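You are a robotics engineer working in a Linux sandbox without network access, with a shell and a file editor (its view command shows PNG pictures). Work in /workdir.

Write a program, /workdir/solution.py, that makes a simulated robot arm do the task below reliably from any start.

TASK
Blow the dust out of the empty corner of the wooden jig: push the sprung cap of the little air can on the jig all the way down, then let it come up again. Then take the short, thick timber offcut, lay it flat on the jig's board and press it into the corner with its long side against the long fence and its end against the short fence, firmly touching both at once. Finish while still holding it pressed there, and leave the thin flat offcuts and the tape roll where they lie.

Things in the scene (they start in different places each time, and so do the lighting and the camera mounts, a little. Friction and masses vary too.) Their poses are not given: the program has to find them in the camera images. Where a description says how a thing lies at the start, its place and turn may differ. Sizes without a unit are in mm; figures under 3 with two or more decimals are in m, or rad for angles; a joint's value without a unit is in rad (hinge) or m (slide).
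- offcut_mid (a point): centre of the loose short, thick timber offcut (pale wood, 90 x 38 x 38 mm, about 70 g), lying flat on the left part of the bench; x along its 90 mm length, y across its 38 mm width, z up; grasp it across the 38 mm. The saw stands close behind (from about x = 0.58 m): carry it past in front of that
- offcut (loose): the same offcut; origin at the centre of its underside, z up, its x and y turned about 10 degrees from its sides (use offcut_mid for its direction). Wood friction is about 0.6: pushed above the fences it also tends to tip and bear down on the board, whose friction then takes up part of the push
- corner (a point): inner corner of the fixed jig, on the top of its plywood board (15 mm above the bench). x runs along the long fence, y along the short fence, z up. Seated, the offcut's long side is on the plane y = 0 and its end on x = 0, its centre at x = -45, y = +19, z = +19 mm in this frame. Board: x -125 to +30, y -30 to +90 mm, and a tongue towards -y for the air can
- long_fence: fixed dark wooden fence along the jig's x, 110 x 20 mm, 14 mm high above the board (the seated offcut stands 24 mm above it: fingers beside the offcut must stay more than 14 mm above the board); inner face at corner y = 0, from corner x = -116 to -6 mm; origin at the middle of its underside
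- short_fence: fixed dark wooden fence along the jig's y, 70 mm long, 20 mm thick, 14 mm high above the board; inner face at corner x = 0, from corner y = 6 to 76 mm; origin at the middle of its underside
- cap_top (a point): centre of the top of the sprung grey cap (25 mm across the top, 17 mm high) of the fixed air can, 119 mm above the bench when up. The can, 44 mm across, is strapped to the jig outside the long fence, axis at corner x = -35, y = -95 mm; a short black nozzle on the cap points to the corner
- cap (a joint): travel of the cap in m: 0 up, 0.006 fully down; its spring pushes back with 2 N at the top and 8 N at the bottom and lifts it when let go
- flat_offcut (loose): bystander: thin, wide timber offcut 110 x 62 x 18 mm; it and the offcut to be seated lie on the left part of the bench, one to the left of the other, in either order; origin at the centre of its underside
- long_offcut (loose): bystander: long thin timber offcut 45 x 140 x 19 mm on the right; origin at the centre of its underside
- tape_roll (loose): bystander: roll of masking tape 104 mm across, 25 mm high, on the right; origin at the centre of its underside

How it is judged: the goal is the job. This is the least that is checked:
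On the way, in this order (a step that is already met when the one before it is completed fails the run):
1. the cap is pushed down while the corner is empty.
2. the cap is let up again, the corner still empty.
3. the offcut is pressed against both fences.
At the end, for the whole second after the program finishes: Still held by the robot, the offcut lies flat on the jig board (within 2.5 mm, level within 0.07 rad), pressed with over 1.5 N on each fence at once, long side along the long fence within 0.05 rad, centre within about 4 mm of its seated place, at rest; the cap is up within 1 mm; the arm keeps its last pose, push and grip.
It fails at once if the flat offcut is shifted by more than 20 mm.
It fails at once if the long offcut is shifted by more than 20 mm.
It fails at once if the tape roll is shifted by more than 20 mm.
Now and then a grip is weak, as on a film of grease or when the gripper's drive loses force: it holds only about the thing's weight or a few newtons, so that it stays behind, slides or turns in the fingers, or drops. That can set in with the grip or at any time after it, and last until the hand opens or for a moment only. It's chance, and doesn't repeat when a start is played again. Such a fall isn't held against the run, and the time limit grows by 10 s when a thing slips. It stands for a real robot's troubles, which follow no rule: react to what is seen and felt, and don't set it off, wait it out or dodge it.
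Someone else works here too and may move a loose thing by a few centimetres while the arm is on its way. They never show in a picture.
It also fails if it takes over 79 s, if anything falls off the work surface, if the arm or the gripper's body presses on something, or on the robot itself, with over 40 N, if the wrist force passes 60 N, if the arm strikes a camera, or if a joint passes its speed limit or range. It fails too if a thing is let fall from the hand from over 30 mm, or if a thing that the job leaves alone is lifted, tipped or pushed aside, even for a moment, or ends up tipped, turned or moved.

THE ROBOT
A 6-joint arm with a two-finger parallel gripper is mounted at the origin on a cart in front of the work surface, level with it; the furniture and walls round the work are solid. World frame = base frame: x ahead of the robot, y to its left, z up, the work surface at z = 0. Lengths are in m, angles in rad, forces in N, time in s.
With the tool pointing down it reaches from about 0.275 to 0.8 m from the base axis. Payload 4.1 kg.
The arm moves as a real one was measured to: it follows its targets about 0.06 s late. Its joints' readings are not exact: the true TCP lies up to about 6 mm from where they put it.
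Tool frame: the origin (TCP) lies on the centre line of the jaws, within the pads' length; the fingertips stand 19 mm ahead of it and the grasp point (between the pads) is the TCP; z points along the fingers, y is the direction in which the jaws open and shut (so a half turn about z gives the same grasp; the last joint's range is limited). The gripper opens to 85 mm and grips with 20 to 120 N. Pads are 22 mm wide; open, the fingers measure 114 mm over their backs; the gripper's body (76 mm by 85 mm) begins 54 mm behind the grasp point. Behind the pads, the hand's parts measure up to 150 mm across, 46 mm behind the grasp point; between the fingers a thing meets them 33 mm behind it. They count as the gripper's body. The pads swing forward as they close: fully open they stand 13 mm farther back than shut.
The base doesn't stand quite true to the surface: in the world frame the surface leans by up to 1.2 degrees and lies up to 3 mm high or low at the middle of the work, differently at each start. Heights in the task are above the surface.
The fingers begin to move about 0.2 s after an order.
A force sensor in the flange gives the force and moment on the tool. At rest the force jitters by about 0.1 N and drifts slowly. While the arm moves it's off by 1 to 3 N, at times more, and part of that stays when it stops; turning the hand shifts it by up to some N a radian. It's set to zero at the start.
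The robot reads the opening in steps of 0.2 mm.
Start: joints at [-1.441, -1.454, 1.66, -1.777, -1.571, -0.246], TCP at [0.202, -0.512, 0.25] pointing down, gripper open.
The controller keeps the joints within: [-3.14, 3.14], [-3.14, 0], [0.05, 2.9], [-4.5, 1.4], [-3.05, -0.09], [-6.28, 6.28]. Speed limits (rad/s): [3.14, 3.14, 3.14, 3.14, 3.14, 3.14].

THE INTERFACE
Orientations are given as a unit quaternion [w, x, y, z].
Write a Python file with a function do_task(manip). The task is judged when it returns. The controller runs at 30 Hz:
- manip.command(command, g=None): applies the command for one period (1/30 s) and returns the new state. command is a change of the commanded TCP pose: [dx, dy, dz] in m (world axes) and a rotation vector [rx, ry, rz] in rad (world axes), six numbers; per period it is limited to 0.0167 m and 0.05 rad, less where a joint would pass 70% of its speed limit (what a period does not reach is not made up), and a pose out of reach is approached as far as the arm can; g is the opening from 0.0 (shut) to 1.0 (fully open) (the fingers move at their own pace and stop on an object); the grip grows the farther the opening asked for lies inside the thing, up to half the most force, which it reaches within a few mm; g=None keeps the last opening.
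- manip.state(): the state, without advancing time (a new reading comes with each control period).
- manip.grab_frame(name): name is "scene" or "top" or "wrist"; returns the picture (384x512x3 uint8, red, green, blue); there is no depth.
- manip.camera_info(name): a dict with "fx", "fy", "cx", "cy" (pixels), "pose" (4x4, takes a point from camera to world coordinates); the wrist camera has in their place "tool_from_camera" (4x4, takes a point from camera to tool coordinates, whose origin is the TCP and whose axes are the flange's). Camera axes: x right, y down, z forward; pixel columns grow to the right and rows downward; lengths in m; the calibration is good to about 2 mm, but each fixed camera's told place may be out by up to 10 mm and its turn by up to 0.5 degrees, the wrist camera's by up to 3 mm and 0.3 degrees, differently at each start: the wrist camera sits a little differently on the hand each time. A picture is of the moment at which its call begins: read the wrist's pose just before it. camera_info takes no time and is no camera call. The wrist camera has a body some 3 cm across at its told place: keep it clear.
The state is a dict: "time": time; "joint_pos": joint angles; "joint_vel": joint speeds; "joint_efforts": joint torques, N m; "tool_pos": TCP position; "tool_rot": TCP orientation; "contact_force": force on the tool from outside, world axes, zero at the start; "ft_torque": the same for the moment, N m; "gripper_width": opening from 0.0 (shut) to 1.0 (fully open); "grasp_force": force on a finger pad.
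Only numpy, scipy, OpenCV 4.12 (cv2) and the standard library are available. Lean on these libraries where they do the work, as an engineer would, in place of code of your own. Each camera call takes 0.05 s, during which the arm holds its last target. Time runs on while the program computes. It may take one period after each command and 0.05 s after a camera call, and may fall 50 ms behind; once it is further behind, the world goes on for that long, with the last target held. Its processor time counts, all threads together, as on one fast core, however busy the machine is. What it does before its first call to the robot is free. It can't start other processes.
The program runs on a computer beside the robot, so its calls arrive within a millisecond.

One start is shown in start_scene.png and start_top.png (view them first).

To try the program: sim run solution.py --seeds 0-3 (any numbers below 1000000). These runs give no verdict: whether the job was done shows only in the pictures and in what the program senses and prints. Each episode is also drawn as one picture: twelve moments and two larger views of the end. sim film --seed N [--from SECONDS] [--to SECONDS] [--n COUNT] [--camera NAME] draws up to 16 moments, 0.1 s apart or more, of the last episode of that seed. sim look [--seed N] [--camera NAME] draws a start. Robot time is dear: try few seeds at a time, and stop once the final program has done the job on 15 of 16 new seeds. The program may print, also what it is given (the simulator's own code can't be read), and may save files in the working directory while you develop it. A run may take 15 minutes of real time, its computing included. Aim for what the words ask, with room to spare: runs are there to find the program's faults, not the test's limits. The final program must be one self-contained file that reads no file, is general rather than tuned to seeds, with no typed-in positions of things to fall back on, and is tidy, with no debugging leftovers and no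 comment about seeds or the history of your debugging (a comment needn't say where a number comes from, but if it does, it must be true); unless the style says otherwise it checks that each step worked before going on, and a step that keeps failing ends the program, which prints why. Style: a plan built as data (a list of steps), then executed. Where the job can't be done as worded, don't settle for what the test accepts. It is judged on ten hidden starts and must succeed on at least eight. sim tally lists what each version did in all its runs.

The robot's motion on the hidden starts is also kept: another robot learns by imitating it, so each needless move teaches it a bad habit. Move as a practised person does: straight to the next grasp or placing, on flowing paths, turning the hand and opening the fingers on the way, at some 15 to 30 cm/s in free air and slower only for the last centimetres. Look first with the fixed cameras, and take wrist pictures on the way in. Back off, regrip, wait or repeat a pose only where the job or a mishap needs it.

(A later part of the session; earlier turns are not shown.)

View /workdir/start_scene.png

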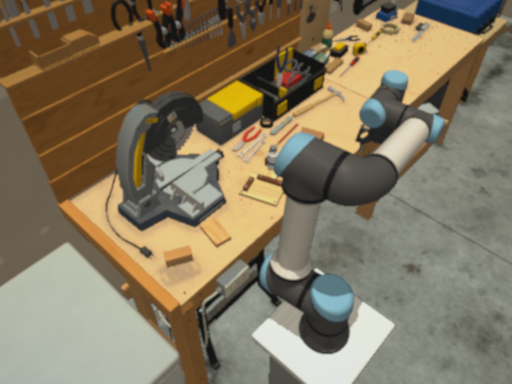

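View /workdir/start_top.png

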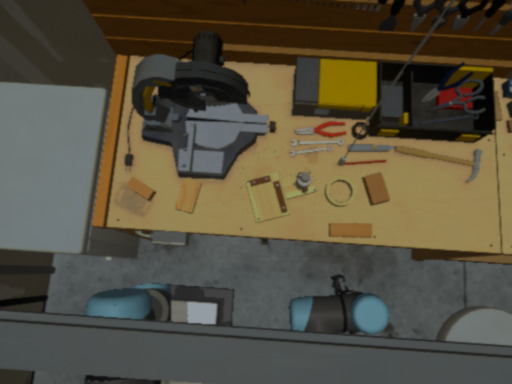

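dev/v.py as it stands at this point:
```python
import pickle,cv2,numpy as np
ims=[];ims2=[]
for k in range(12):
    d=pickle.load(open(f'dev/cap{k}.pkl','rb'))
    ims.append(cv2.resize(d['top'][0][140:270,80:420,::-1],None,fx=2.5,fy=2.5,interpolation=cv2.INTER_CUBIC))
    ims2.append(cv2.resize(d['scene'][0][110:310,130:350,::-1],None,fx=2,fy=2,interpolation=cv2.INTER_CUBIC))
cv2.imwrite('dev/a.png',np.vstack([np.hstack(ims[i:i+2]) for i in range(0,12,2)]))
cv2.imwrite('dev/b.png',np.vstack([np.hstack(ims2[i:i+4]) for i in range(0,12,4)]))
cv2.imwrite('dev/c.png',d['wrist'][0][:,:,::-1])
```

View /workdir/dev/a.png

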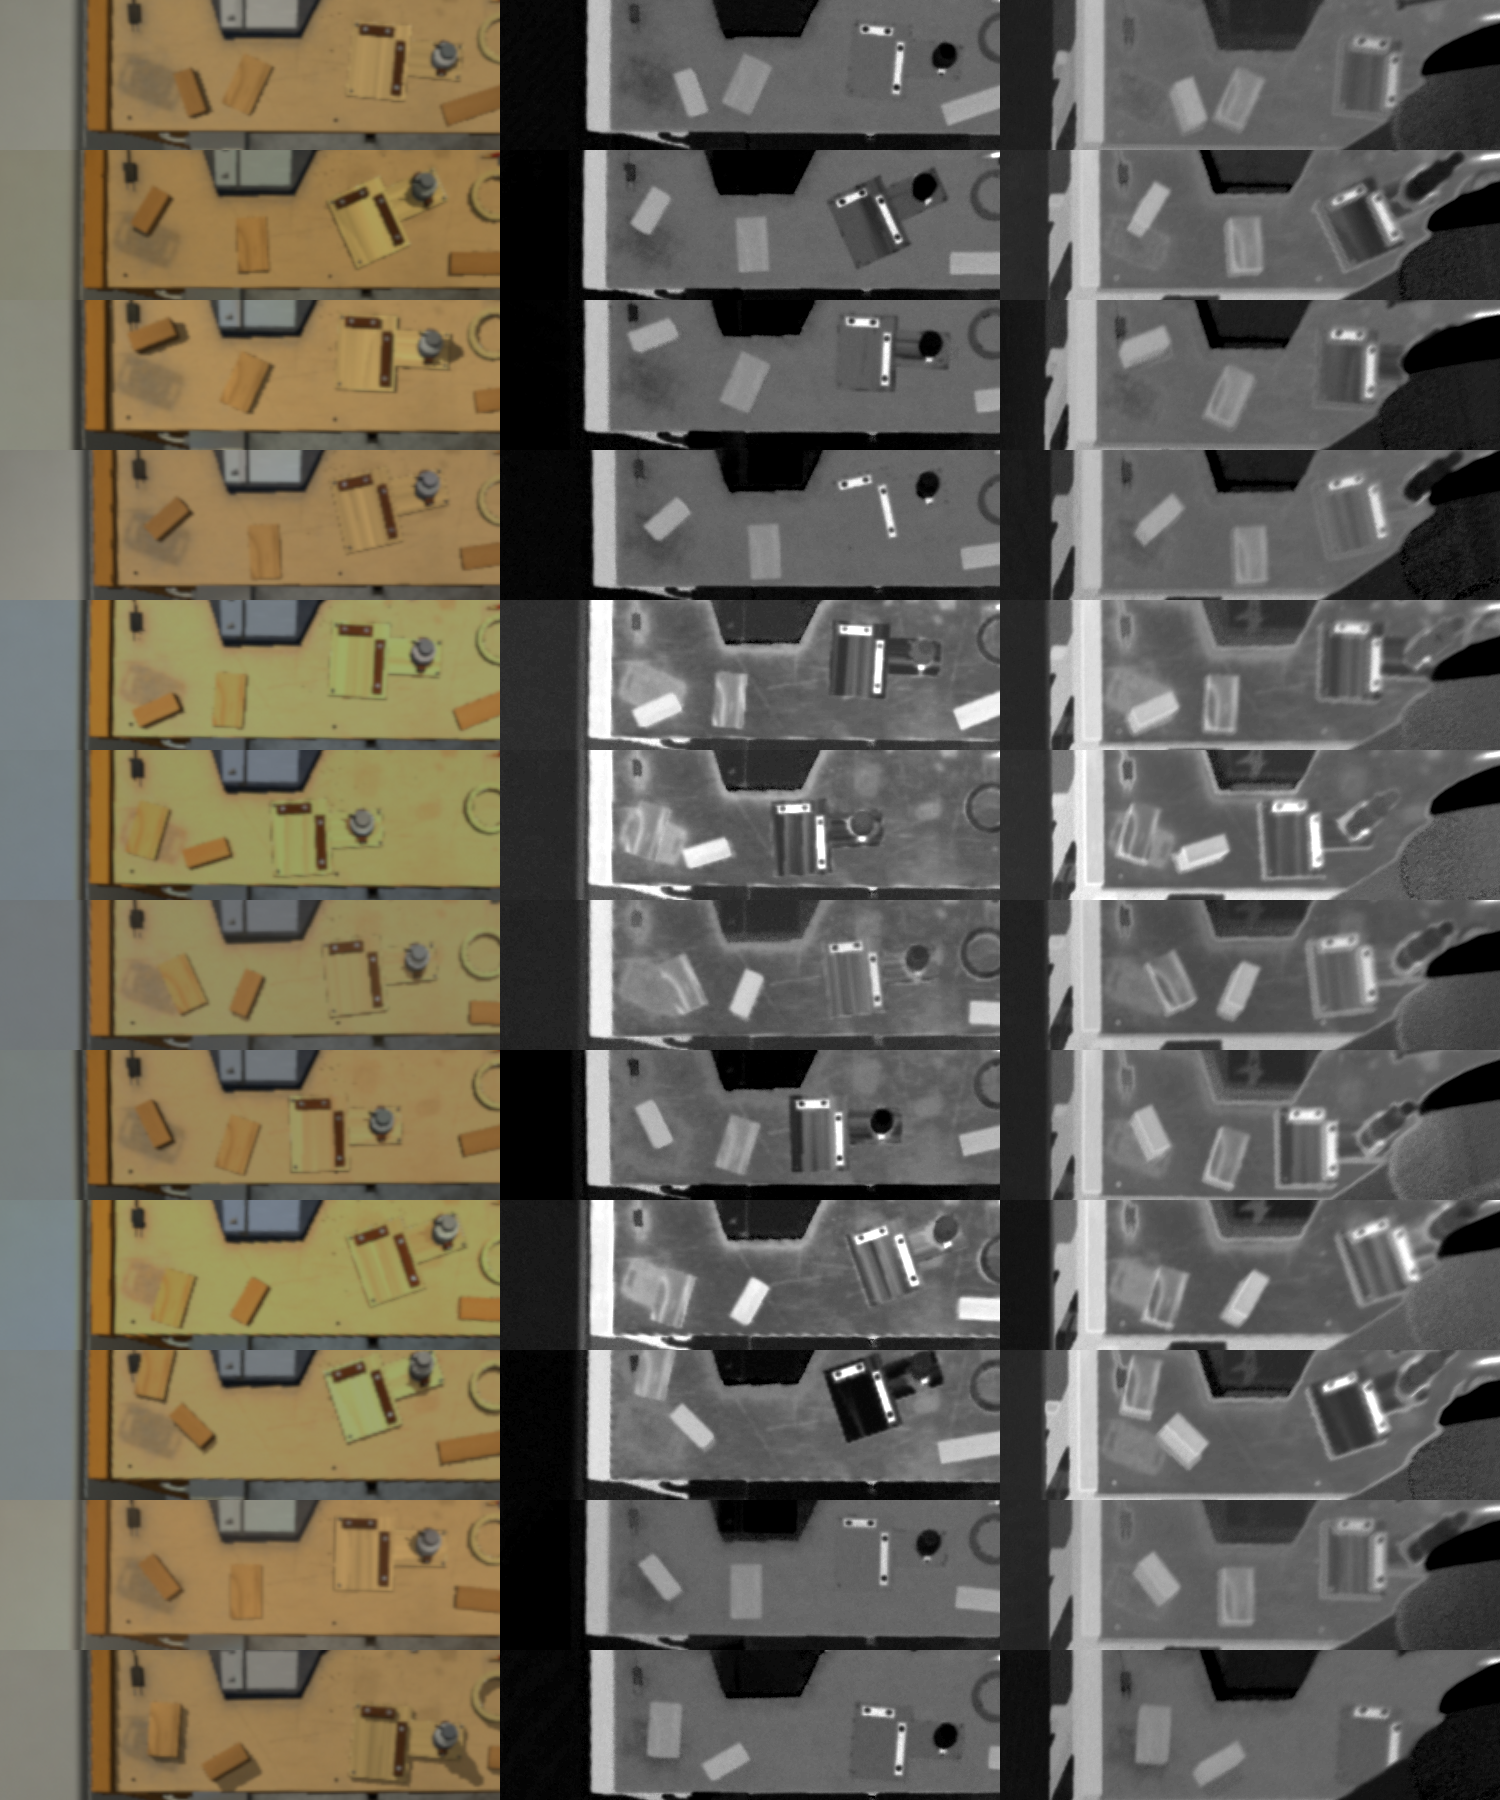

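```bash
cd /workdir; cat > dev/survey.py <<'E'
import numpy as np, cv2, pickle, os, time
from scipy.spatial.transform import Rotation as Rot
def red(img):
    L=np.log(img.astype(np.float32)+8); return L[...,0]-L[...,1]
def search(img,info,z,X,Y,ins,outs,yaws,res=0.003):
    T=np.linalg.inv(info['pose']);K=np.array([[info['fx'],0,info['cx']],[0,info['fy'],info['cy']],[0,0,1]])
    m=50
    A=np.array([[res,0,X[0]-m*res],[0,res,Y[0]-m*res],[0,0,z],[0,0,1]])
    w,h=int((X[1]-X[0])/res),int((Y[1]-Y[0])/res)
    f=cv2.blur(cv2.warpPerspective(red(img),K@(T@A)[:3],(w+2*m,h+2*m),flags=cv2.INTER_LINEAR|cv2.WARP_INVERSE_MAP),(3,3))
    f=np.clip(f-np.median(f[m:-m,m:-m]),-0.05,0.4)
    best=(-9,)
    for a in yaws:
        R=np.array([[np.cos(a),-np.sin(a)],[np.sin(a),np.cos(a)]])
        g=lambda P:np.array([f[m+j:m+j+h,m+i:m+i+w] for i,j in np.rint(P@R.T/res).astype(int)])
        I,O=g(ins),g(outs)
        s=I.mean(0)-O.mean(0)+I.min(0)-O.max(0)
        j,i=np.unravel_index(s.argmax(),s.shape)
        if s[j,i]>best[0]: best=(s[j,i],X[0]+i*res,Y[0]+j*res,a)
    return best
def coarse(img,info):
    bi=np.array([(x,y) for x in(-37,-12,12,37) for y in(-12,12)])*1e-3
    bo=np.array([(x,y) for x in(-35,0,35) for y in(-30,30)]+[(-56,0),(56,0)])*1e-3
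    b=search(img,info,0.03,(0.33,0.62),(-0.1,0.36),bi,bo,np.radians(np.arange(-90,90,6)))
    ji=np.array([(x,-10) for x in(-110,-80,-61,-42,-12)]+[(10,y) for y in(12,41,70)])*1e-3
    jo=np.array([(x,y) for x in(-105,-61,-20) for y in(-30,10)]+[(x,y) for x in(-10,30) for y in(25,65)]+[(10,-10),(10,86),(-126,-10)])*1e-3
    j=search(img,info,0.027,(0.40,0.68),(-0.45,0.0),ji,jo,np.radians(np.arange(-30,50,3)))
    return b,j
def down(a): return Rot.from_euler('z',a)*Rot.from_euler('x',np.pi)
def do_task(m):
    log=dict(top=(m.grab_frame('top'),m.camera_info('top')),wi=m.camera_info('wrist'),fr=[],st=[])
    b,j=coarse(*log['top']); print(b,j); log['b']=b;log['j']=j
    s=m.state(); cur=[s['tool_pos'].copy(),Rot.from_quat(s['tool_rot'],scalar_first=True)]
    def go(p,R,T,g):
        p0,R0=cur; n=int(T*30); rv=(R*R0.inv()).as_rotvec(); u0=0
        for k in range(1,n+10):
            t=min(1,k/n);u=t*t*(3-2*t)
            s=m.command(np.r_[(p-p0)*(u-u0),rv*(u-u0)],g);u0=u
            log['st'].append((s,p0+(p-p0)*u))
            if k%9==0 or k==n+9:
                s=m.state();log['fr'].append((s,m.grab_frame('wrist')))
        cur[:]=p,R
    c=np.array(j[1:3])+Rot.from_euler('z',j[3]).apply([-.035,-.095,0])[:2]
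    go(np.r_[c,0.17],down(j[3]),1.8,0.)
    go(np.r_[b[1:3],0.15],down(b[3]),2.7,1.)
    go(np.r_[b[1:3],0.075],down(b[3]),0.9,1.)
    k=0
    while os.path.exists(f'/workdir/dev/sv{k}.pkl'): k+=1
    pickle.dump(log,open(f'/workdir/dev/sv{k}.pkl','wb'))
E
cd dev; python3 -c "
from survey import *
for k in range(12):
    d=pickle.load(open(f'cap{k}.pkl','rb'));t=time.time();b,j=coarse(*d['top']);print(k,np.round(b,3),np.round(j,3),round(time.time()-t,3))
"
```

```text
0 [0.245 0.456 0.071 0.314] [ 0.251  0.565 -0.342 -0.105] 0.037
1 [ 0.236  0.519  0.149 -0.524] [ 0.271  0.553 -0.294  0.419] 0.043
2 [ 0.244  0.573  0.149 -1.257] [ 0.356  0.586 -0.315  0.   ] 0.03
3 [ 0.252  0.504  0.119 -0.838] [ 0.357  0.577 -0.303  0.209] 0.039
4 [ 0.339  0.42   0.137 -1.152] [ 0.563  0.568 -0.3   -0.052] 0.031
5 [ 0.438  0.435  0.035 -1.257] [ 0.438  0.514 -0.177  0.052] 0.028
6 [ 0.418  0.456 -0.04  -0.419] [ 0.264  0.544 -0.282  0.157] 0.03
7 [0.281 0.495 0.146 0.419] [ 0.391  0.526 -0.213  0.052] 0.025
8 [ 0.533  0.438 -0.049 -0.524] [ 0.45   0.577 -0.336  0.367] 0.025
9 [0.291 0.489 0.068 0.838] [ 0.424  0.604 -0.288  0.314] 0.024
10 [0.25  0.486 0.131 0.628] [ 0.205  0.586 -0.309  0.   ] 0.027
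11 [ 2.250e-01  4.170e-01 -1.000e-03 -1.047e+00] [ 0.274  0.505 -0.345 -0.052] 0.026
```

```bash
cd /workdir; sim run dev/survey.py --seeds 2,4,5,11; cat > dev/v.py <<'E'
import pickle,cv2,numpy as np,sys
rows=[]
for k in range(4):
    d=pickle.load(open(f'dev/sv{k}.pkl','rb'))
    rows.append(np.hstack([d['fr'][i][1][:,:,::-1] for i in (4,7,17,21)]))
print(len(d['fr']))
cv2.imwrite('dev/a.png',np.vstack(rows))
E
python3 dev/v.py
```

View /workdir/dev/a.png

```text
seed 2: ran (8.7 s)
  peaks (forces smoothed over 0.04 s; joint_speed as a share of its limit): {'wrist_N': 4.43, 'joint_speed': 0.38}; upsets: ['offcut was moved 19 mm at 4.6 s']
  printed:
    (np.float32(0.23889665), np.float64(0.573), np.float64(0.149), np.float64(-1.2566370614359172)) (np.float32(0.3522095), np.float64(0.5860000000000001), np.float64(-0.315), np.float64(0.0))
seed 4: ran (8.7 s)
  peaks (forces smoothed over 0.04 s; joint_speed as a share of its limit): {'wrist_N': 4.22, 'joint_speed': 0.35}
  printed:
    (np.float32(0.34444946), np.float64(0.42000000000000004), np.float64(0.137), np.float64(-1.1519173063162575)) (np.float32(0.5565535), np.float64(0.5680000000000001), np.float64(-0.30000000000000004), np.float64(-0.05235987755982989))
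seed 5: ran (8.7 s)
  peaks (forces smoothed over 0.04 s; joint_speed as a share of its limit): {'wrist_N': 4.5, 'joint_speed': 0.33}
  printed:
    (np.float32(0.43647838), np.float64(0.435), np.float64(0.035), np.float64(-1.2566370614359172)) (np.float32(0.43947524), np.float64(0.517), np.float64(-0.177), np.float64(0.10471975511965978))
seed 11: ran (8.7 s)
  peaks (forces smoothed over 0.04 s; joint_speed as a share of its limit): {'wrist_N': 3.43, 'joint_speed': 0.29}
  printed:
    (np.float32(0.22684738), np.float64(0.41700000000000004), np.float64(-0.0010000000000000009), np.float64(-1.0471975511965976)) (np.float32(0.27643788), np.float64(0.505), np.float64(-0.34500000000000003), np.float64(-0.05235987755982989))
seed 2 drawn, picture: /workdir/pics/film_16_2.png
seed 4 drawn, picture: /workdir/pics/film_16_4.png
seed 5 drawn, picture: /workdir/pics/film_16_5.png
seed 11 drawn, picture: /workdir/pics/film_16_11.png
4 run
Traceback (most recent call last):
  File "/workdir/dev/v.py", line 5, in <module>
    rows.append(np.hstack([d['fr'][i][1][:,:,::-1] for i in (4,7,17,21)]))
                           ~~~~~~~^^^
IndexError: list index out of range
```

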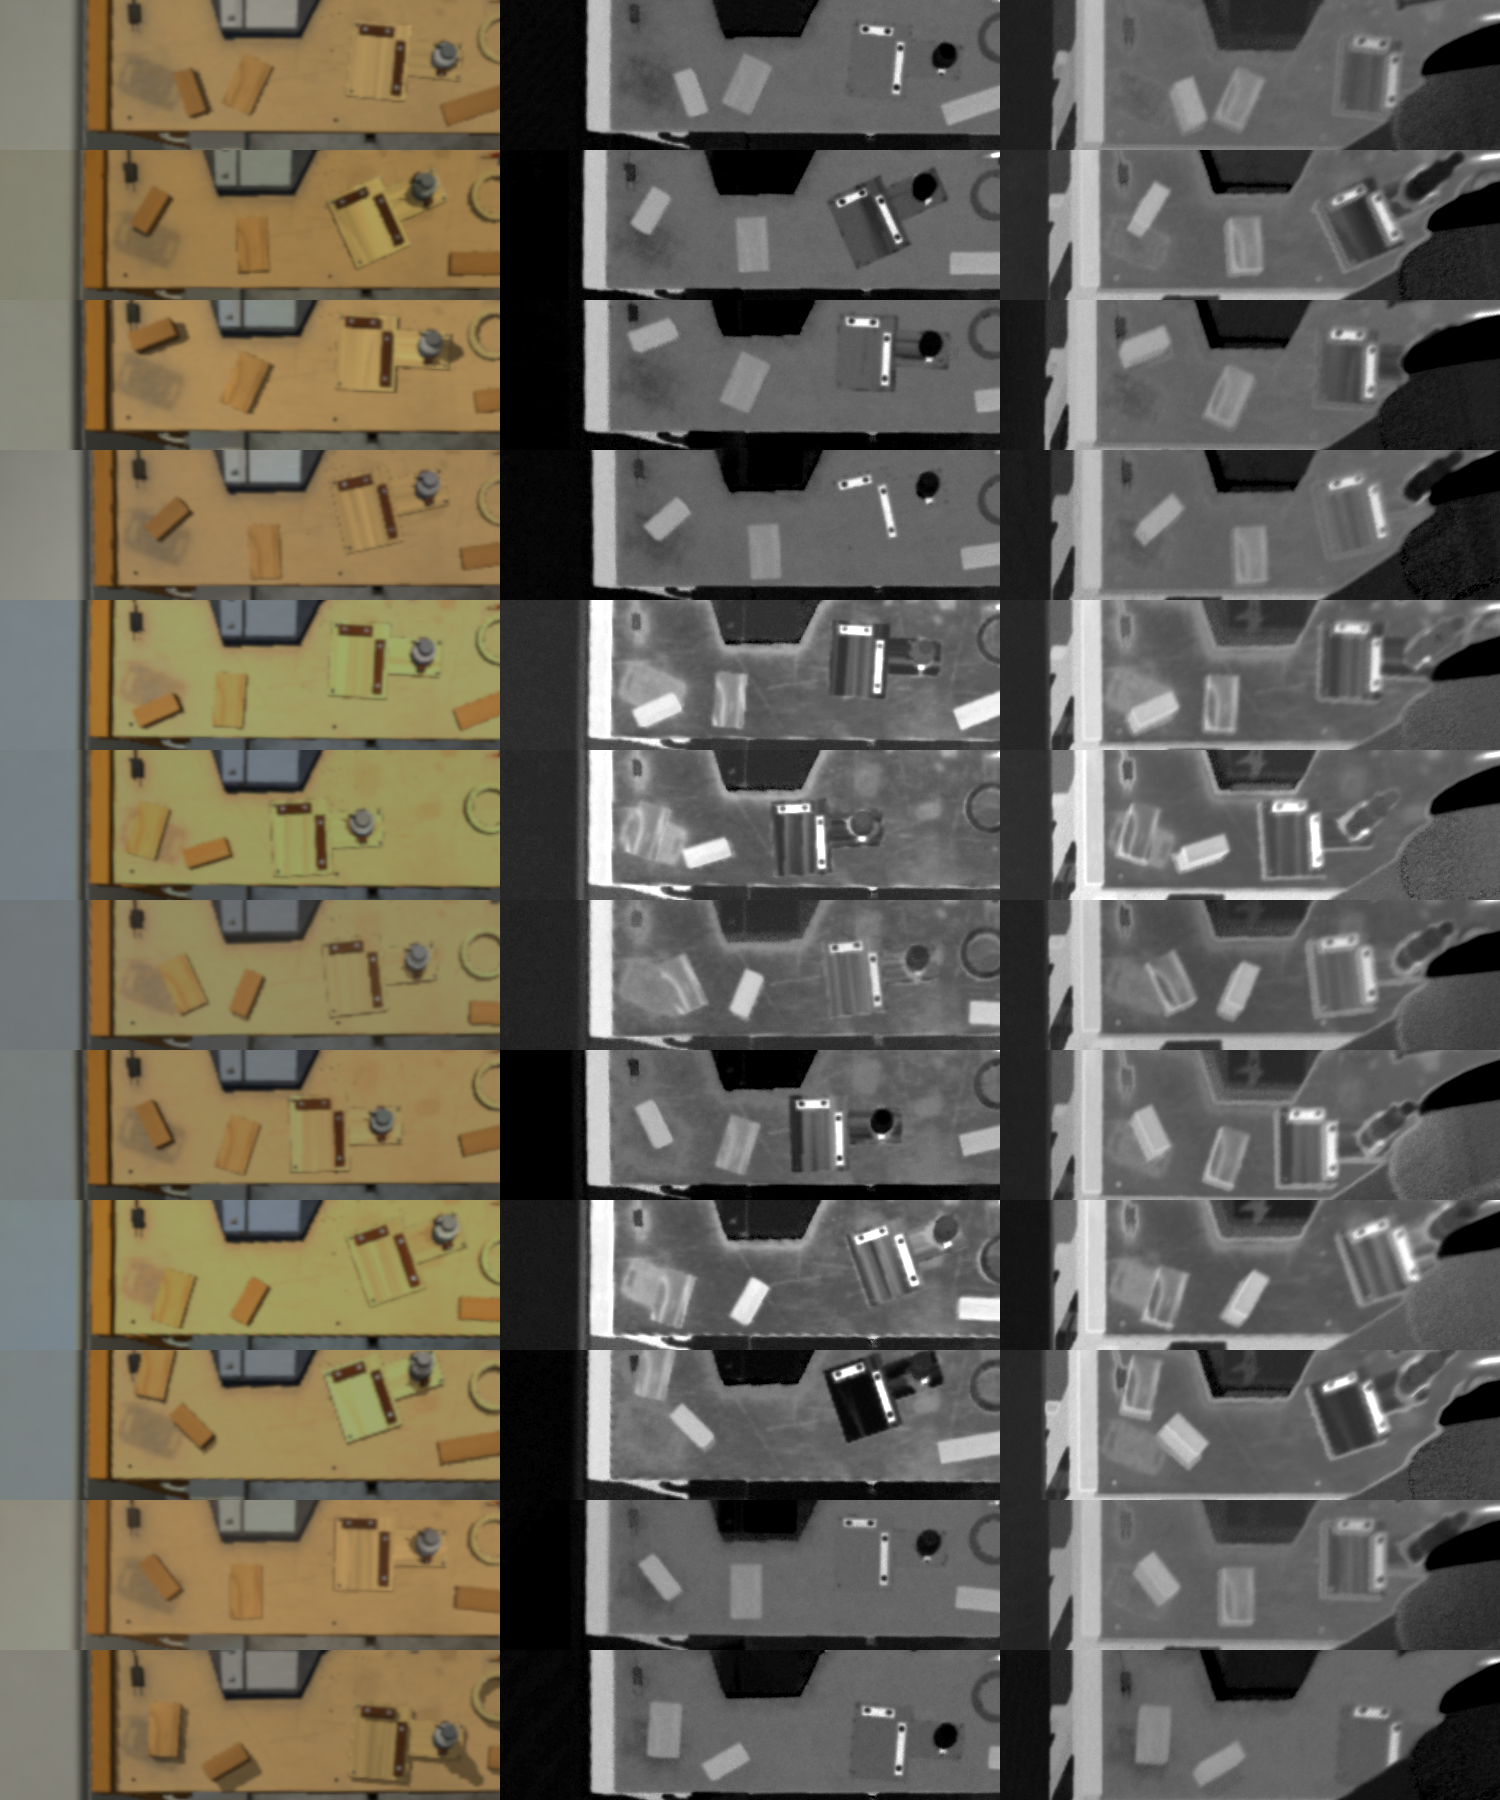

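```bash
cd /workdir; sed -i 's/(4,7,17,21)/(4,6,15,20)/' dev/v.py; python3 dev/v.py
```

View /workdir/dev/a.png

View /workdir/pics/film_16_2.png

```text
21
```

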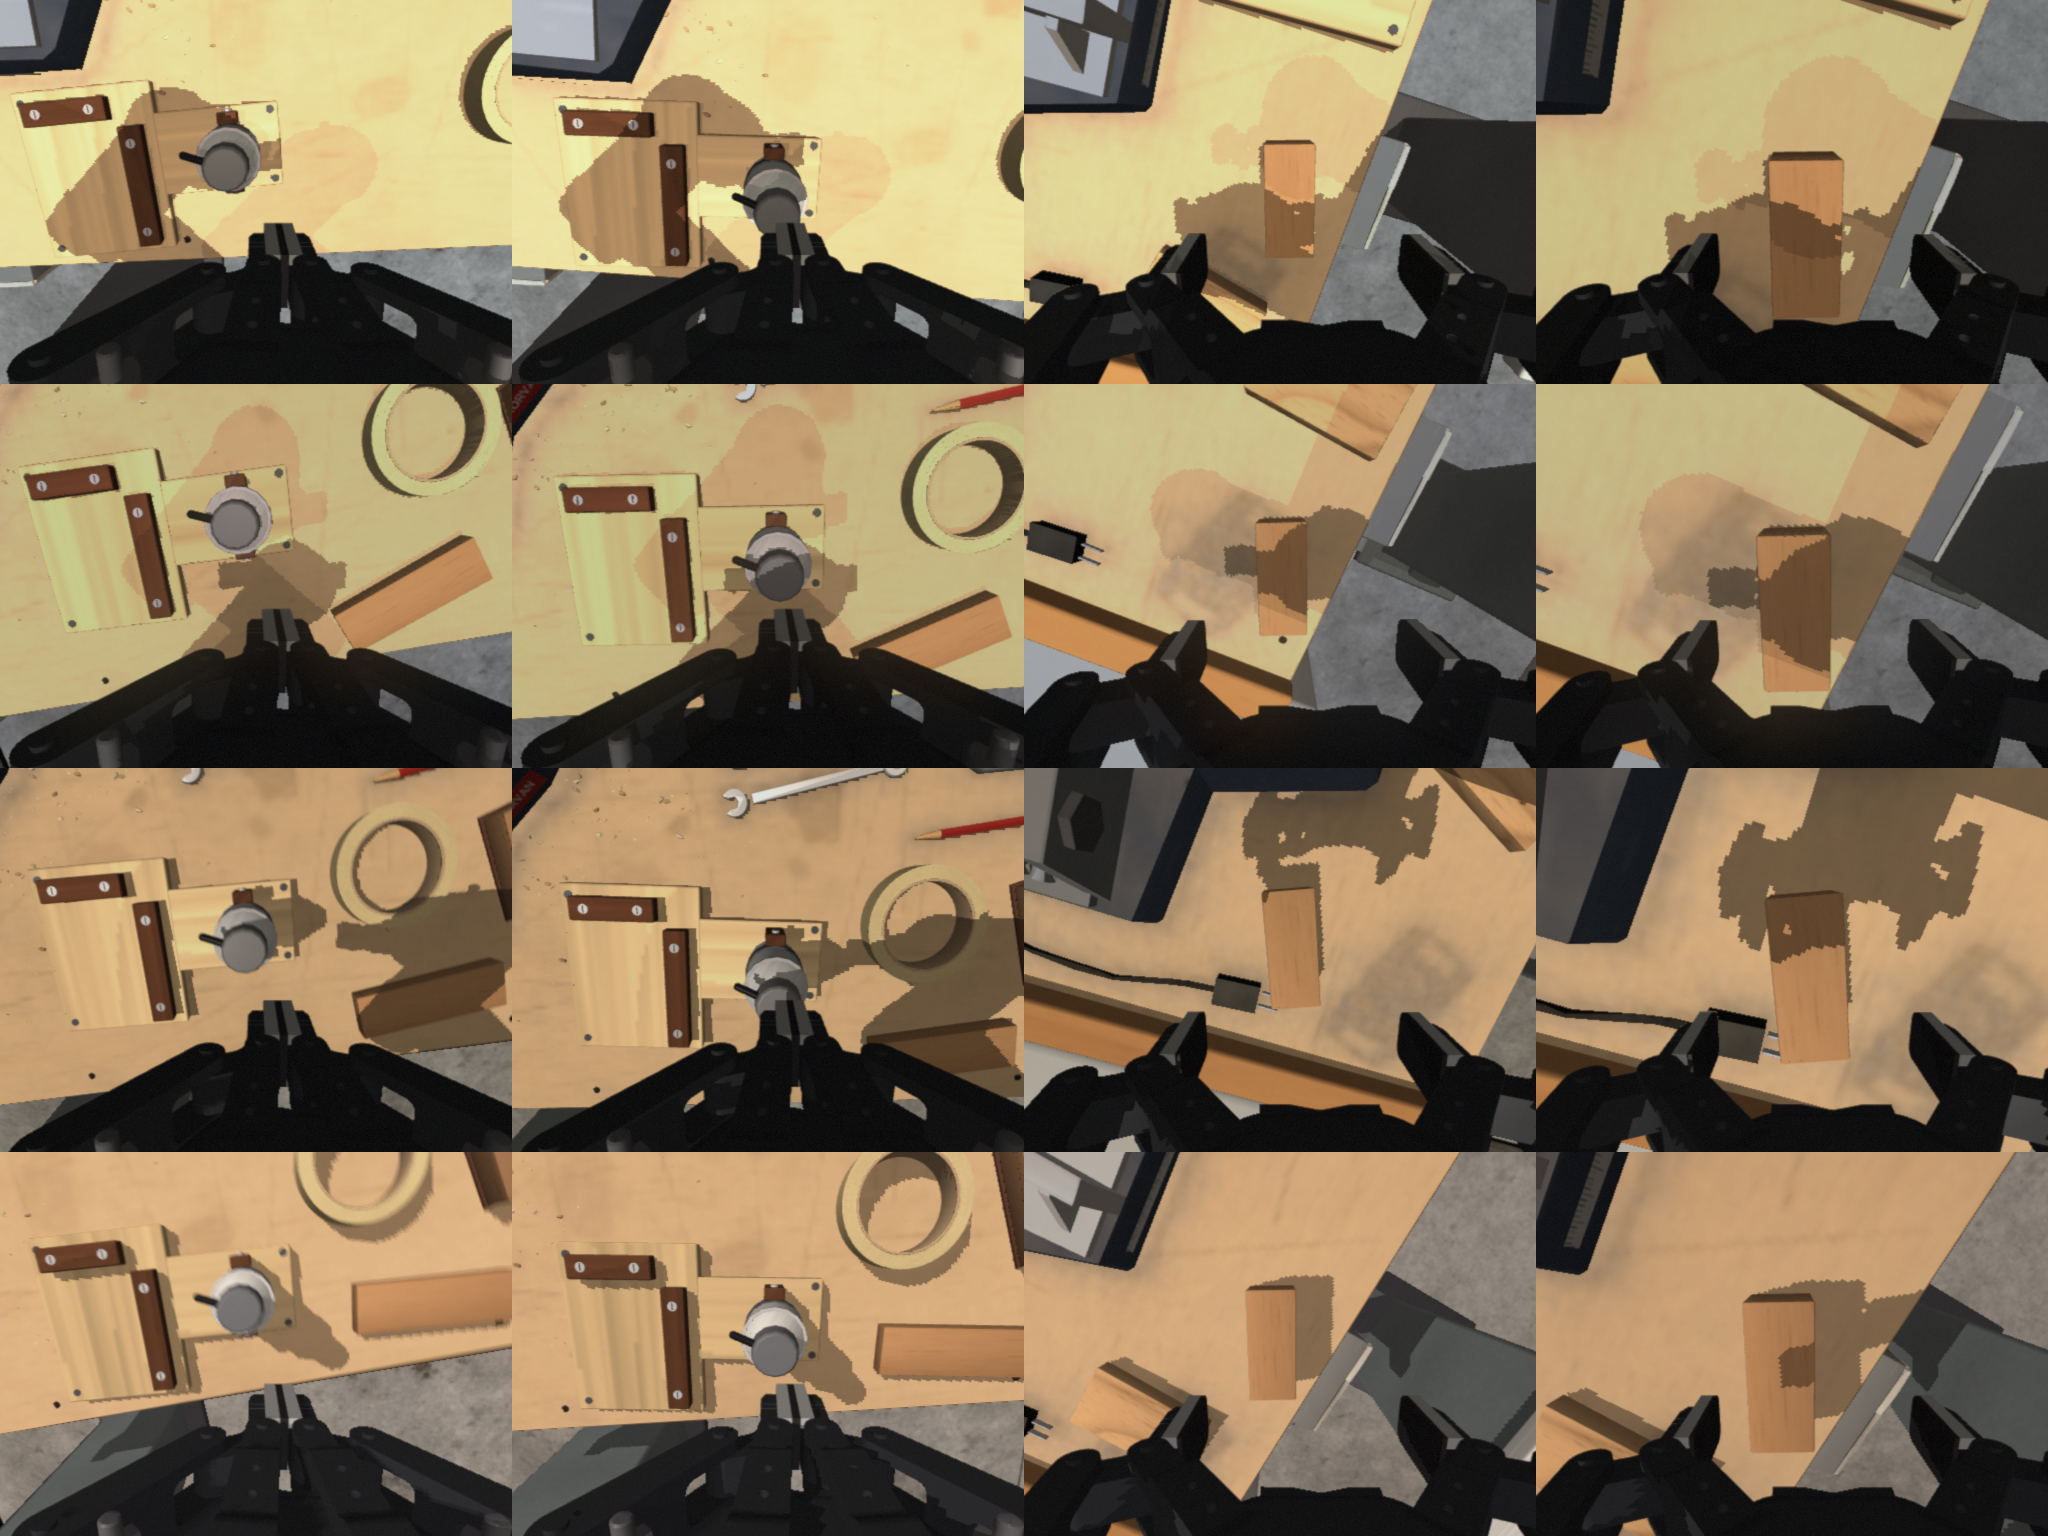

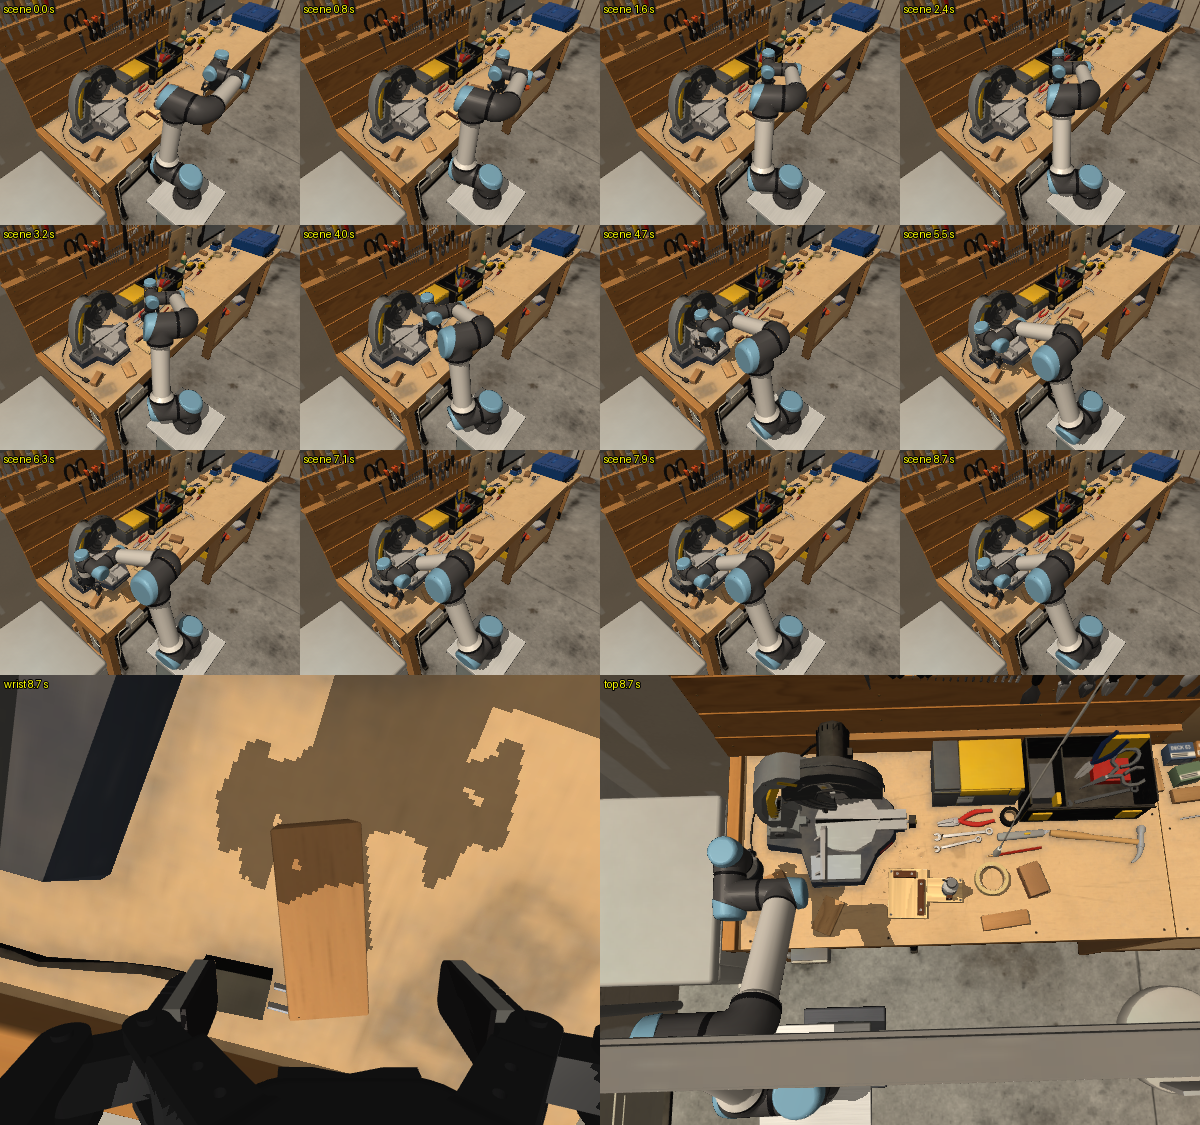

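```bash
cd /workdir/dev; python3 -c "
import matplotlib" ; cat > v2.py <<'E'
import pickle,cv2,numpy as np
from survey import red
np.set_printoptions(precision=4,suppress=True,linewidth=200)
d=pickle.load(open('sv0.pkl','rb'))
S=d['st']
for i in range(0,80):
    s,c=S[i]; v=np.linalg.norm(s['tool_pos']-S[i-1][0]['tool_pos'])/(s['time']-S[i-1][0]['time'])
    print(f"{s['time']:.3f}",np.round((s['tool_pos']-c)*1e3,1),f"{v:.3f}",np.round(s['contact_force'],1),np.round(s['ft_torque'],2),round(s['gripper_width'],3),round(s['grasp_force'],1))
for i in range(80,len(S),6):
    s,c=S[i];print(f"{s['time']:.3f}",np.round((s['tool_pos']-c)*1e3,1),np.round(s['contact_force'],1),np.round(s['ft_torque'],2),round(s['gripper_width'],3))
rows=[]
for k in (0,1,2):
    d=pickle.load(open(f'sv{k}.pkl','rb'))
    rows.append(np.hstack([np.clip(red(d['fr'][i][1])*400+20,0,255).astype(np.uint8) for i in (4,14,20)]))
cv2.imwrite('a.png',np.vstack(rows))
E
python3 v2.py
```

View /workdir/dev/a.png

```text
0.083 [-0.2 -0.2  0.1] -0.085 [-0.1 -0.2  0.1] [-0.01  0.02 -0.  ] 1.0 0.0
0.117 [-0.9 -0.8  0.3] 0.008 [-0.2 -0.4  0.2] [-0.05  0.06  0.01] 1.0 0.0
0.150 [-1.7 -1.4  0.5] 0.024 [-0.5 -1.1  0.5] [-0.09  0.09 -0.03] 1.0 0.0
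0.183 [-2.5 -2.1  0.7] 0.045 [-0.2 -0.8  0.7] [-0.06  0.08  0.  ] 1.0 0.0
0.217 [-3.3 -2.7  0.8] 0.067 [-0.6 -1.9  0.2] [-0.1   0.09 -0.01] 1.0 0.0
0.250 [-4.  -3.3  1. ] 0.088 [-1.  -2.3  0.3] [-0.11  0.11 -0.01] 1.0 0.0
0.283 [-4.7 -3.9  1.3] 0.108 [-0.9 -0.8  0.2] [-0.08  0.09 -0.  ] 0.96 0.0
0.317 [-5.4 -4.4  1.4] 0.127 [-0.8 -1.4  1.3] [-0.07  0.08 -0.  ] 0.91 0.0
0.350 [-6.  -4.9  1.6] 0.145 [-1.3 -0.1  0.3] [-0.07  0.07 -0.  ] 0.857 0.0
0.433 [-4.2 -3.4  1.2] 0.102 [-3.2 -1.4  0.8] [-0.25  0.37  0.01] 0.72 0.0
0.467 [-6.5 -5.4  1.8] 0.108 [-2.8 -1.7  0.5] [-0.23  0.25 -0.01] 0.662 0.0
0.500 [-7.6 -6.3  2.1] 0.171 [-1.8 -0.6 -0.5] [-0.13  0.13 -0.02] 0.605 0.0
0.533 [-8.1 -6.7  2.2] 0.205 [-1.3 -0.5 -0.7] [-0.07  0.11  0.02] 0.544 0.0
0.567 [-8.6 -7.1  2.3] 0.222 [-0.8 -1.1 -0.3] [-0.07  0.07 -0.01] 0.485 0.0
0.600 [-9.  -7.4  2.4] 0.235 [-1.2 -0.6 -0.1] [-0.07  0.08  0.02] 0.424 0.0
0.633 [-9.3 -7.7  2.6] 0.247 [-0.9 -0.6 -0.1] [-0.07  0.06 -0.  ] 0.361 0.0
0.667 [-9.7 -8.   2.7] 0.257 [-0.9 -0.4 -0.2] [-0.08  0.08  0.02] 0.3 0.0
0.700 [-10.   -8.2   2.7] 0.268 [-0.6 -1.2  0.4] [-0.08  0.1  -0.01] 0.237 0.0
0.783 [-6.5 -5.2  1.8] 0.171 [-5.  -3.6  0.4] [-0.44  0.6   0.02] 0.084 0.0
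0.817 [-9.6 -8.   2.8] 0.168 [-2.8 -2.5  0.5] [-0.35  0.39  0.01] 0.025 0.0
0.850 [-10.7  -8.9   3. ] 0.256 [-0.9 -1.8 -0.5] [-0.15  0.18  0.02] 0.002 0.0
0.883 [-11.1  -9.2   3.1] 0.291 [-0.5 -0.3 -0.7] [-0.09  0.13  0.05] 0.0 0.0
0.917 [-11.3  -9.3   3.1] 0.304 [-1.6 -0.2 -0.3] [-0.08  0.09  0.03] 0.0 0.0
0.950 [-11.3  -9.4   3.1] 0.311 [-1.4 -0.2  0.9] [-0.07  0.06  0.04] 0.0 0.0
0.983 [-11.4  -9.4   3.2] 0.314 [-3.3  0.2  1. ] [-0.07  0.1   0.05] 0.0 0.0
1.017 [-11.4  -9.4   3.2] 0.316 [-2.9 -0.6  1.1] [-0.08  0.08  0.05] 0.0 0.0
1.050 [-11.5  -9.4   3.2] 0.318 [-3.3 -1.   0.4] [-0.08  0.1   0.08] 0.0 0.0
1.133 [-7.2 -5.7  2. ] 0.197 [-6.2 -4.5  1.6] [-0.54  0.66  0.04] 0.0 0.0
1.167 [-10.4  -8.6   3. ] 0.188 [-4.2 -3.4  2. ] [-0.39  0.4   0.03] 0.0 0.0
1.200 [-11.3  -9.4   3.2] 0.278 [-3.2 -1.   0.8] [-0.17  0.17  0.06] 0.0 0.0
1.233 [-11.5  -9.5   3.2] 0.308 [-3.9 -0.9  0.5] [-0.09  0.14  0.08] 0.0 0.0
1.267 [-11.3  -9.4   3.2] 0.315 [-2.9 -0.4 -0.2] [-0.06  0.08  0.09] 0.0 0.0
1.300 [-11.1  -9.2   3.1] 0.315 [-1.7 -0.   0.3] [-0.09  0.05  0.04] 0.0 0.0
1.333 [-10.9  -9.    3. ] 0.309 [-1.8 -0.6 -0.8] [-0.09  0.07  0.09] 0.0 0.0
1.367 [-10.7  -8.8   3. ] 0.304 [-0.9 -1.7 -0.6] [-0.06  0.08  0.06] 0.0 0.0
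1.400 [-10.4  -8.6   2.9] 0.298 [-0.8 -3.  -0.2] [-0.11  0.05  0.1 ] 0.0 0.0
1.483 [-6.4 -4.9  1.7] 0.179 [-5.3 -5.2  0.7] [-0.52  0.62  0.09] 0.0 0.0
1.517 [-8.9 -7.3  2.4] 0.167 [-3.3 -4.6  0.6] [-0.36  0.36  0.07] 0.0 0.0
1.550 [-9.4 -7.9  2.7] 0.236 [-1.7 -2.2 -0.2] [-0.18  0.17  0.09] 0.0 0.0
1.583 [-9.3 -7.7  2.6] 0.258 [-1.2 -1.6 -0. ] [-0.11  0.11  0.12] 0.0 0.0
1.617 [-8.9 -7.3  2.5] 0.257 [-0.8 -0.3 -0.9] [-0.1   0.09  0.11] 0.0 0.0
1.650 [-8.4 -6.9  2.4] 0.246 [-1.  -0.9 -0.5] [-0.1   0.06  0.12] 0.0 0.0
1.683 [-7.9 -6.4  2.2] 0.235 [-1.1 -1.3 -0.3] [-0.08  0.03  0.1 ] 0.0 0.0
1.717 [-7.4 -6.   2.1] 0.219 [-1.3 -2.2  0.5] [-0.09  0.04  0.13] 0.0 0.0
1.750 [-6.9 -5.6  1.9] 0.208 [-1.9 -2.8  1.4] [-0.12  0.05  0.1 ] 0.0 0.0
1.833 [-3.9 -2.9  1. ] 0.117 [-3.7 -4.5  0.5] [-0.39  0.41  0.12] 0.0 0.0
1.867 [-5.1 -4.1  1.3] 0.100 [-2.7 -3.2  0.3] [-0.28  0.21  0.13] 0.0 0.0
1.900 [-5.1 -4.2  1.4] 0.135 [-1.6 -2.7  0.2] [-0.16  0.12  0.12] 0.0 0.0
1.933 [-4.5 -3.7  1.3] 0.137 [-1.3 -2.1 -0.3] [-0.13  0.04  0.11] 0.0 0.0
1.967 [-3.8 -3.1  1. ] 0.126 [-1.3 -2.7  0.4] [-0.12  0.05  0.11] 0.0 0.0
2.000 [-3.1 -2.5  0.8] 0.108 [-1.  -2.3  0.3] [-0.11  0.02  0.13] 0.0 0.0
2.033 [-2.3 -1.8  0.7] 0.087 [-0.4 -2.   0.4] [-0.1   0.02  0.12] 0.0 0.0
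2.067 [-1.5 -1.2  0.4] 0.066 [-0.3 -2.3  0.3] [-0.1   0.02  0.11] 0.0 0.0
2.100 [-0.7 -0.5  0.1] 0.045 [-0.9 -2.4  0.1] [-0.08  0.05  0.14] 0.0 0.0
2.183 [ 0.1  0.1 -0.1] 0.012 [-1.6 -2.9 -0.2] [-0.18  0.1   0.12] 0.0 0.0
2.217 [ 0.1  0.1 -0.1] 0.000 [-1.9 -2.7 -0. ] [-0.18  0.09  0.14] 0.0 0.0
2.250 [ 0.   0.1 -0.1] 0.002 [-2.  -2.8 -0.2] [-0.17  0.13  0.13] 0.0 0.0
2.283 [ 0.   0.1 -0. ] 0.001 [-1.9 -2.9 -0.1] [-0.17  0.11  0.14] 0.0 0.0
2.317 [ 0.  0. -0.] 0.001 [-1.8 -2.9 -0.1] [-0.17  0.11  0.13] 0.0 0.0
2.350 [ 0. -0. -0.] 0.001 [-1.8 -2.9 -0. ] [-0.17  0.1   0.12] 0.0 0.0
2.383 [ 0.  0. -0.] 0.001 [-1.9 -2.8 -0.1] [-0.16  0.12  0.13] 0.0 0.0
2.417 [-0.  0. -0.] 0.001 [-1.9 -2.9  0. ] [-0.18  0.1   0.13] 0.0 0.0
2.450 [0. 0. 0.] 0.001 [-2.  -2.8 -0.1] [-0.16  0.11  0.12] 0.0 0.0
2.533 [ 0.  -0.1  0. ] 0.000 [-1.9 -3.   0.1] [-0.18  0.13  0.14] 0.0 0.0
2.567 [ 0.1 -0.5  0. ] 0.003 [-1.7 -3.2 -0.2] [-0.2   0.11  0.14] 0.0 0.0
2.600 [ 0.1 -0.9  0.1] 0.009 [-1.4 -3.3  0.1] [-0.21  0.11  0.15] 0.0 0.0
2.633 [ 0.2 -1.2  0.1] 0.018 [-1.9 -3.2  0.4] [-0.23  0.12  0.13] 0.0 0.0
2.667 [ 0.3 -1.6  0.1] 0.025 [-1.1 -3.3  0.2] [-0.24  0.09  0.13] 0.0 0.0
2.700 [ 0.3 -2.   0.1] 0.033 [-1.4 -3.1  0.1] [-0.22  0.1   0.11] 0.0 0.0
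2.733 [ 0.4 -2.3  0. ] 0.042 [-1.6 -3.   0.1] [-0.21  0.09  0.13] 0.042 0.0
2.767 [ 0.4 -2.7  0.1] 0.048 [-1.2 -3.6 -0.1] [-0.21  0.1   0.12] 0.097 0.0
2.800 [ 0.5 -3.   0.2] 0.056 [-1.3 -3.1  0.2] [-0.19  0.11  0.14] 0.157 0.0
2.883 [ 0.4 -2.2  0.2] 0.039 [-1.6 -4.2 -0.2] [-0.33  0.09  0.13] 0.302 0.0
2.917 [ 0.6 -3.4  0.2] 0.043 [-0.9 -3.9 -0.1] [-0.3   0.1   0.12] 0.361 0.0
2.950 [ 0.7 -3.9  0.2] 0.068 [-0.9 -3.3  0.3] [-0.22  0.08  0.12] 0.418 0.0
2.983 [ 0.8 -4.3  0.2] 0.081 [-0.7 -3.7  0.7] [-0.2   0.09  0.11] 0.477 0.0
3.017 [ 0.8 -4.5  0.3] 0.089 [-1.1 -3.2  0.4] [-0.2   0.09  0.13] 0.534 0.0
3.050 [ 0.8 -4.8  0.2] 0.096 [-1.5 -3.1 -0.7] [-0.22  0.1   0.12] 0.594 0.0
3.083 [ 0.9 -5.1  0.3] 0.101 [-1.9 -2.6 -0.3] [-0.17  0.1   0.09] 0.651 0.0
3.117 [ 0.9 -5.3  0.3] 0.107 [-1.9 -3.5  0. ] [-0.22  0.09  0.12] 0.708 0.0
3.150 [ 1.  -5.5  0.3] [-1.8 -3.7  0.1] [-0.2   0.09  0.1 ] 0.765
3.400 [ 1.2 -6.8  0.4] [-1.8 -2.7 -0.3] [-0.19  0.08  0.08] 1.0
3.650 [ 1.4 -7.6  0.5] [-1.4 -1.5 -1.1] [-0.21  0.05  0.07] 1.0
3.850 [ 1.5 -8.1  0.5] [-1.2 -2.7 -1. ] [-0.1   0.09  0.07] 1.0
4.100 [ 1.5 -8.3  0.5] [-1.7 -1.3  0.2] [-0.06  0.06  0.03] 1.0
4.350 [ 1.5 -8.   0.5] [ 0.1 -1.1  0.9] [-0.15  0.05  0.02] 1.0
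4.550 [ 1.4 -7.4  0.5] [-1.5 -1.3  0.1] [-0.06  0.04 -0.  ] 1.0
4.800 [ 1.2 -6.5  0.4] [-1.  -0.2 -1.2] [-0.03  0.03  0.  ] 1.0
5.050 [ 1.  -5.1  0.3] [-0.3  0.3 -0.4] [-0.05 -0.    0.01] 1.0
5.250 [ 0.6 -3.5  0.2] [0.2 0.2 0.3] [ 0.02 -0.03  0.  ] 1.0
5.500 [ 0.3 -1.5  0.1] [ 0.3 -0.1 -0.1] [ 0.01 -0.02 -0.02] 1.0
5.750 [-0.  0.  0.] [ 0.6 -0.6 -0.2] [-0.04 -0.02 -0.04] 1.0
5.950 [-0.  0. -0.] [ 0.5 -0.7 -0.3] [-0.05 -0.04 -0.02] 1.0
6.200 [ 0.1 -0.   3.7] [-0.1 -0.5  0.7] [ 0.   -0.02  0.  ] 1.0
6.450 [ 0.2 -0.1  5.9] [ 0.5 -0.3  0.3] [ 0.01 -0.03 -0.03] 1.0
6.650 [-0.  -0.   5.5] [1.3 0.1 0.6] [-0.02 -0.05 -0.03] 1.0
6.900 [-0.1  0.   2.9] [ 0.2  0.  -1.1] [-0.04  0.01  0.01] 1.0
7.150 [-0.  -0.  -0.1] [ 0.1 -0.1  0.1] [-0.   -0.02 -0.01] 1.0
7.350 [-0. -0.  0.] [ 0.2 -0.2 -0. ] [-0.02 -0.03  0.01] 1.0
Traceback (most recent call last):
  File "<string>", line 2, in <module>
    import matplotlib
ModuleNotFoundError: No module named 'matplotlib'
```

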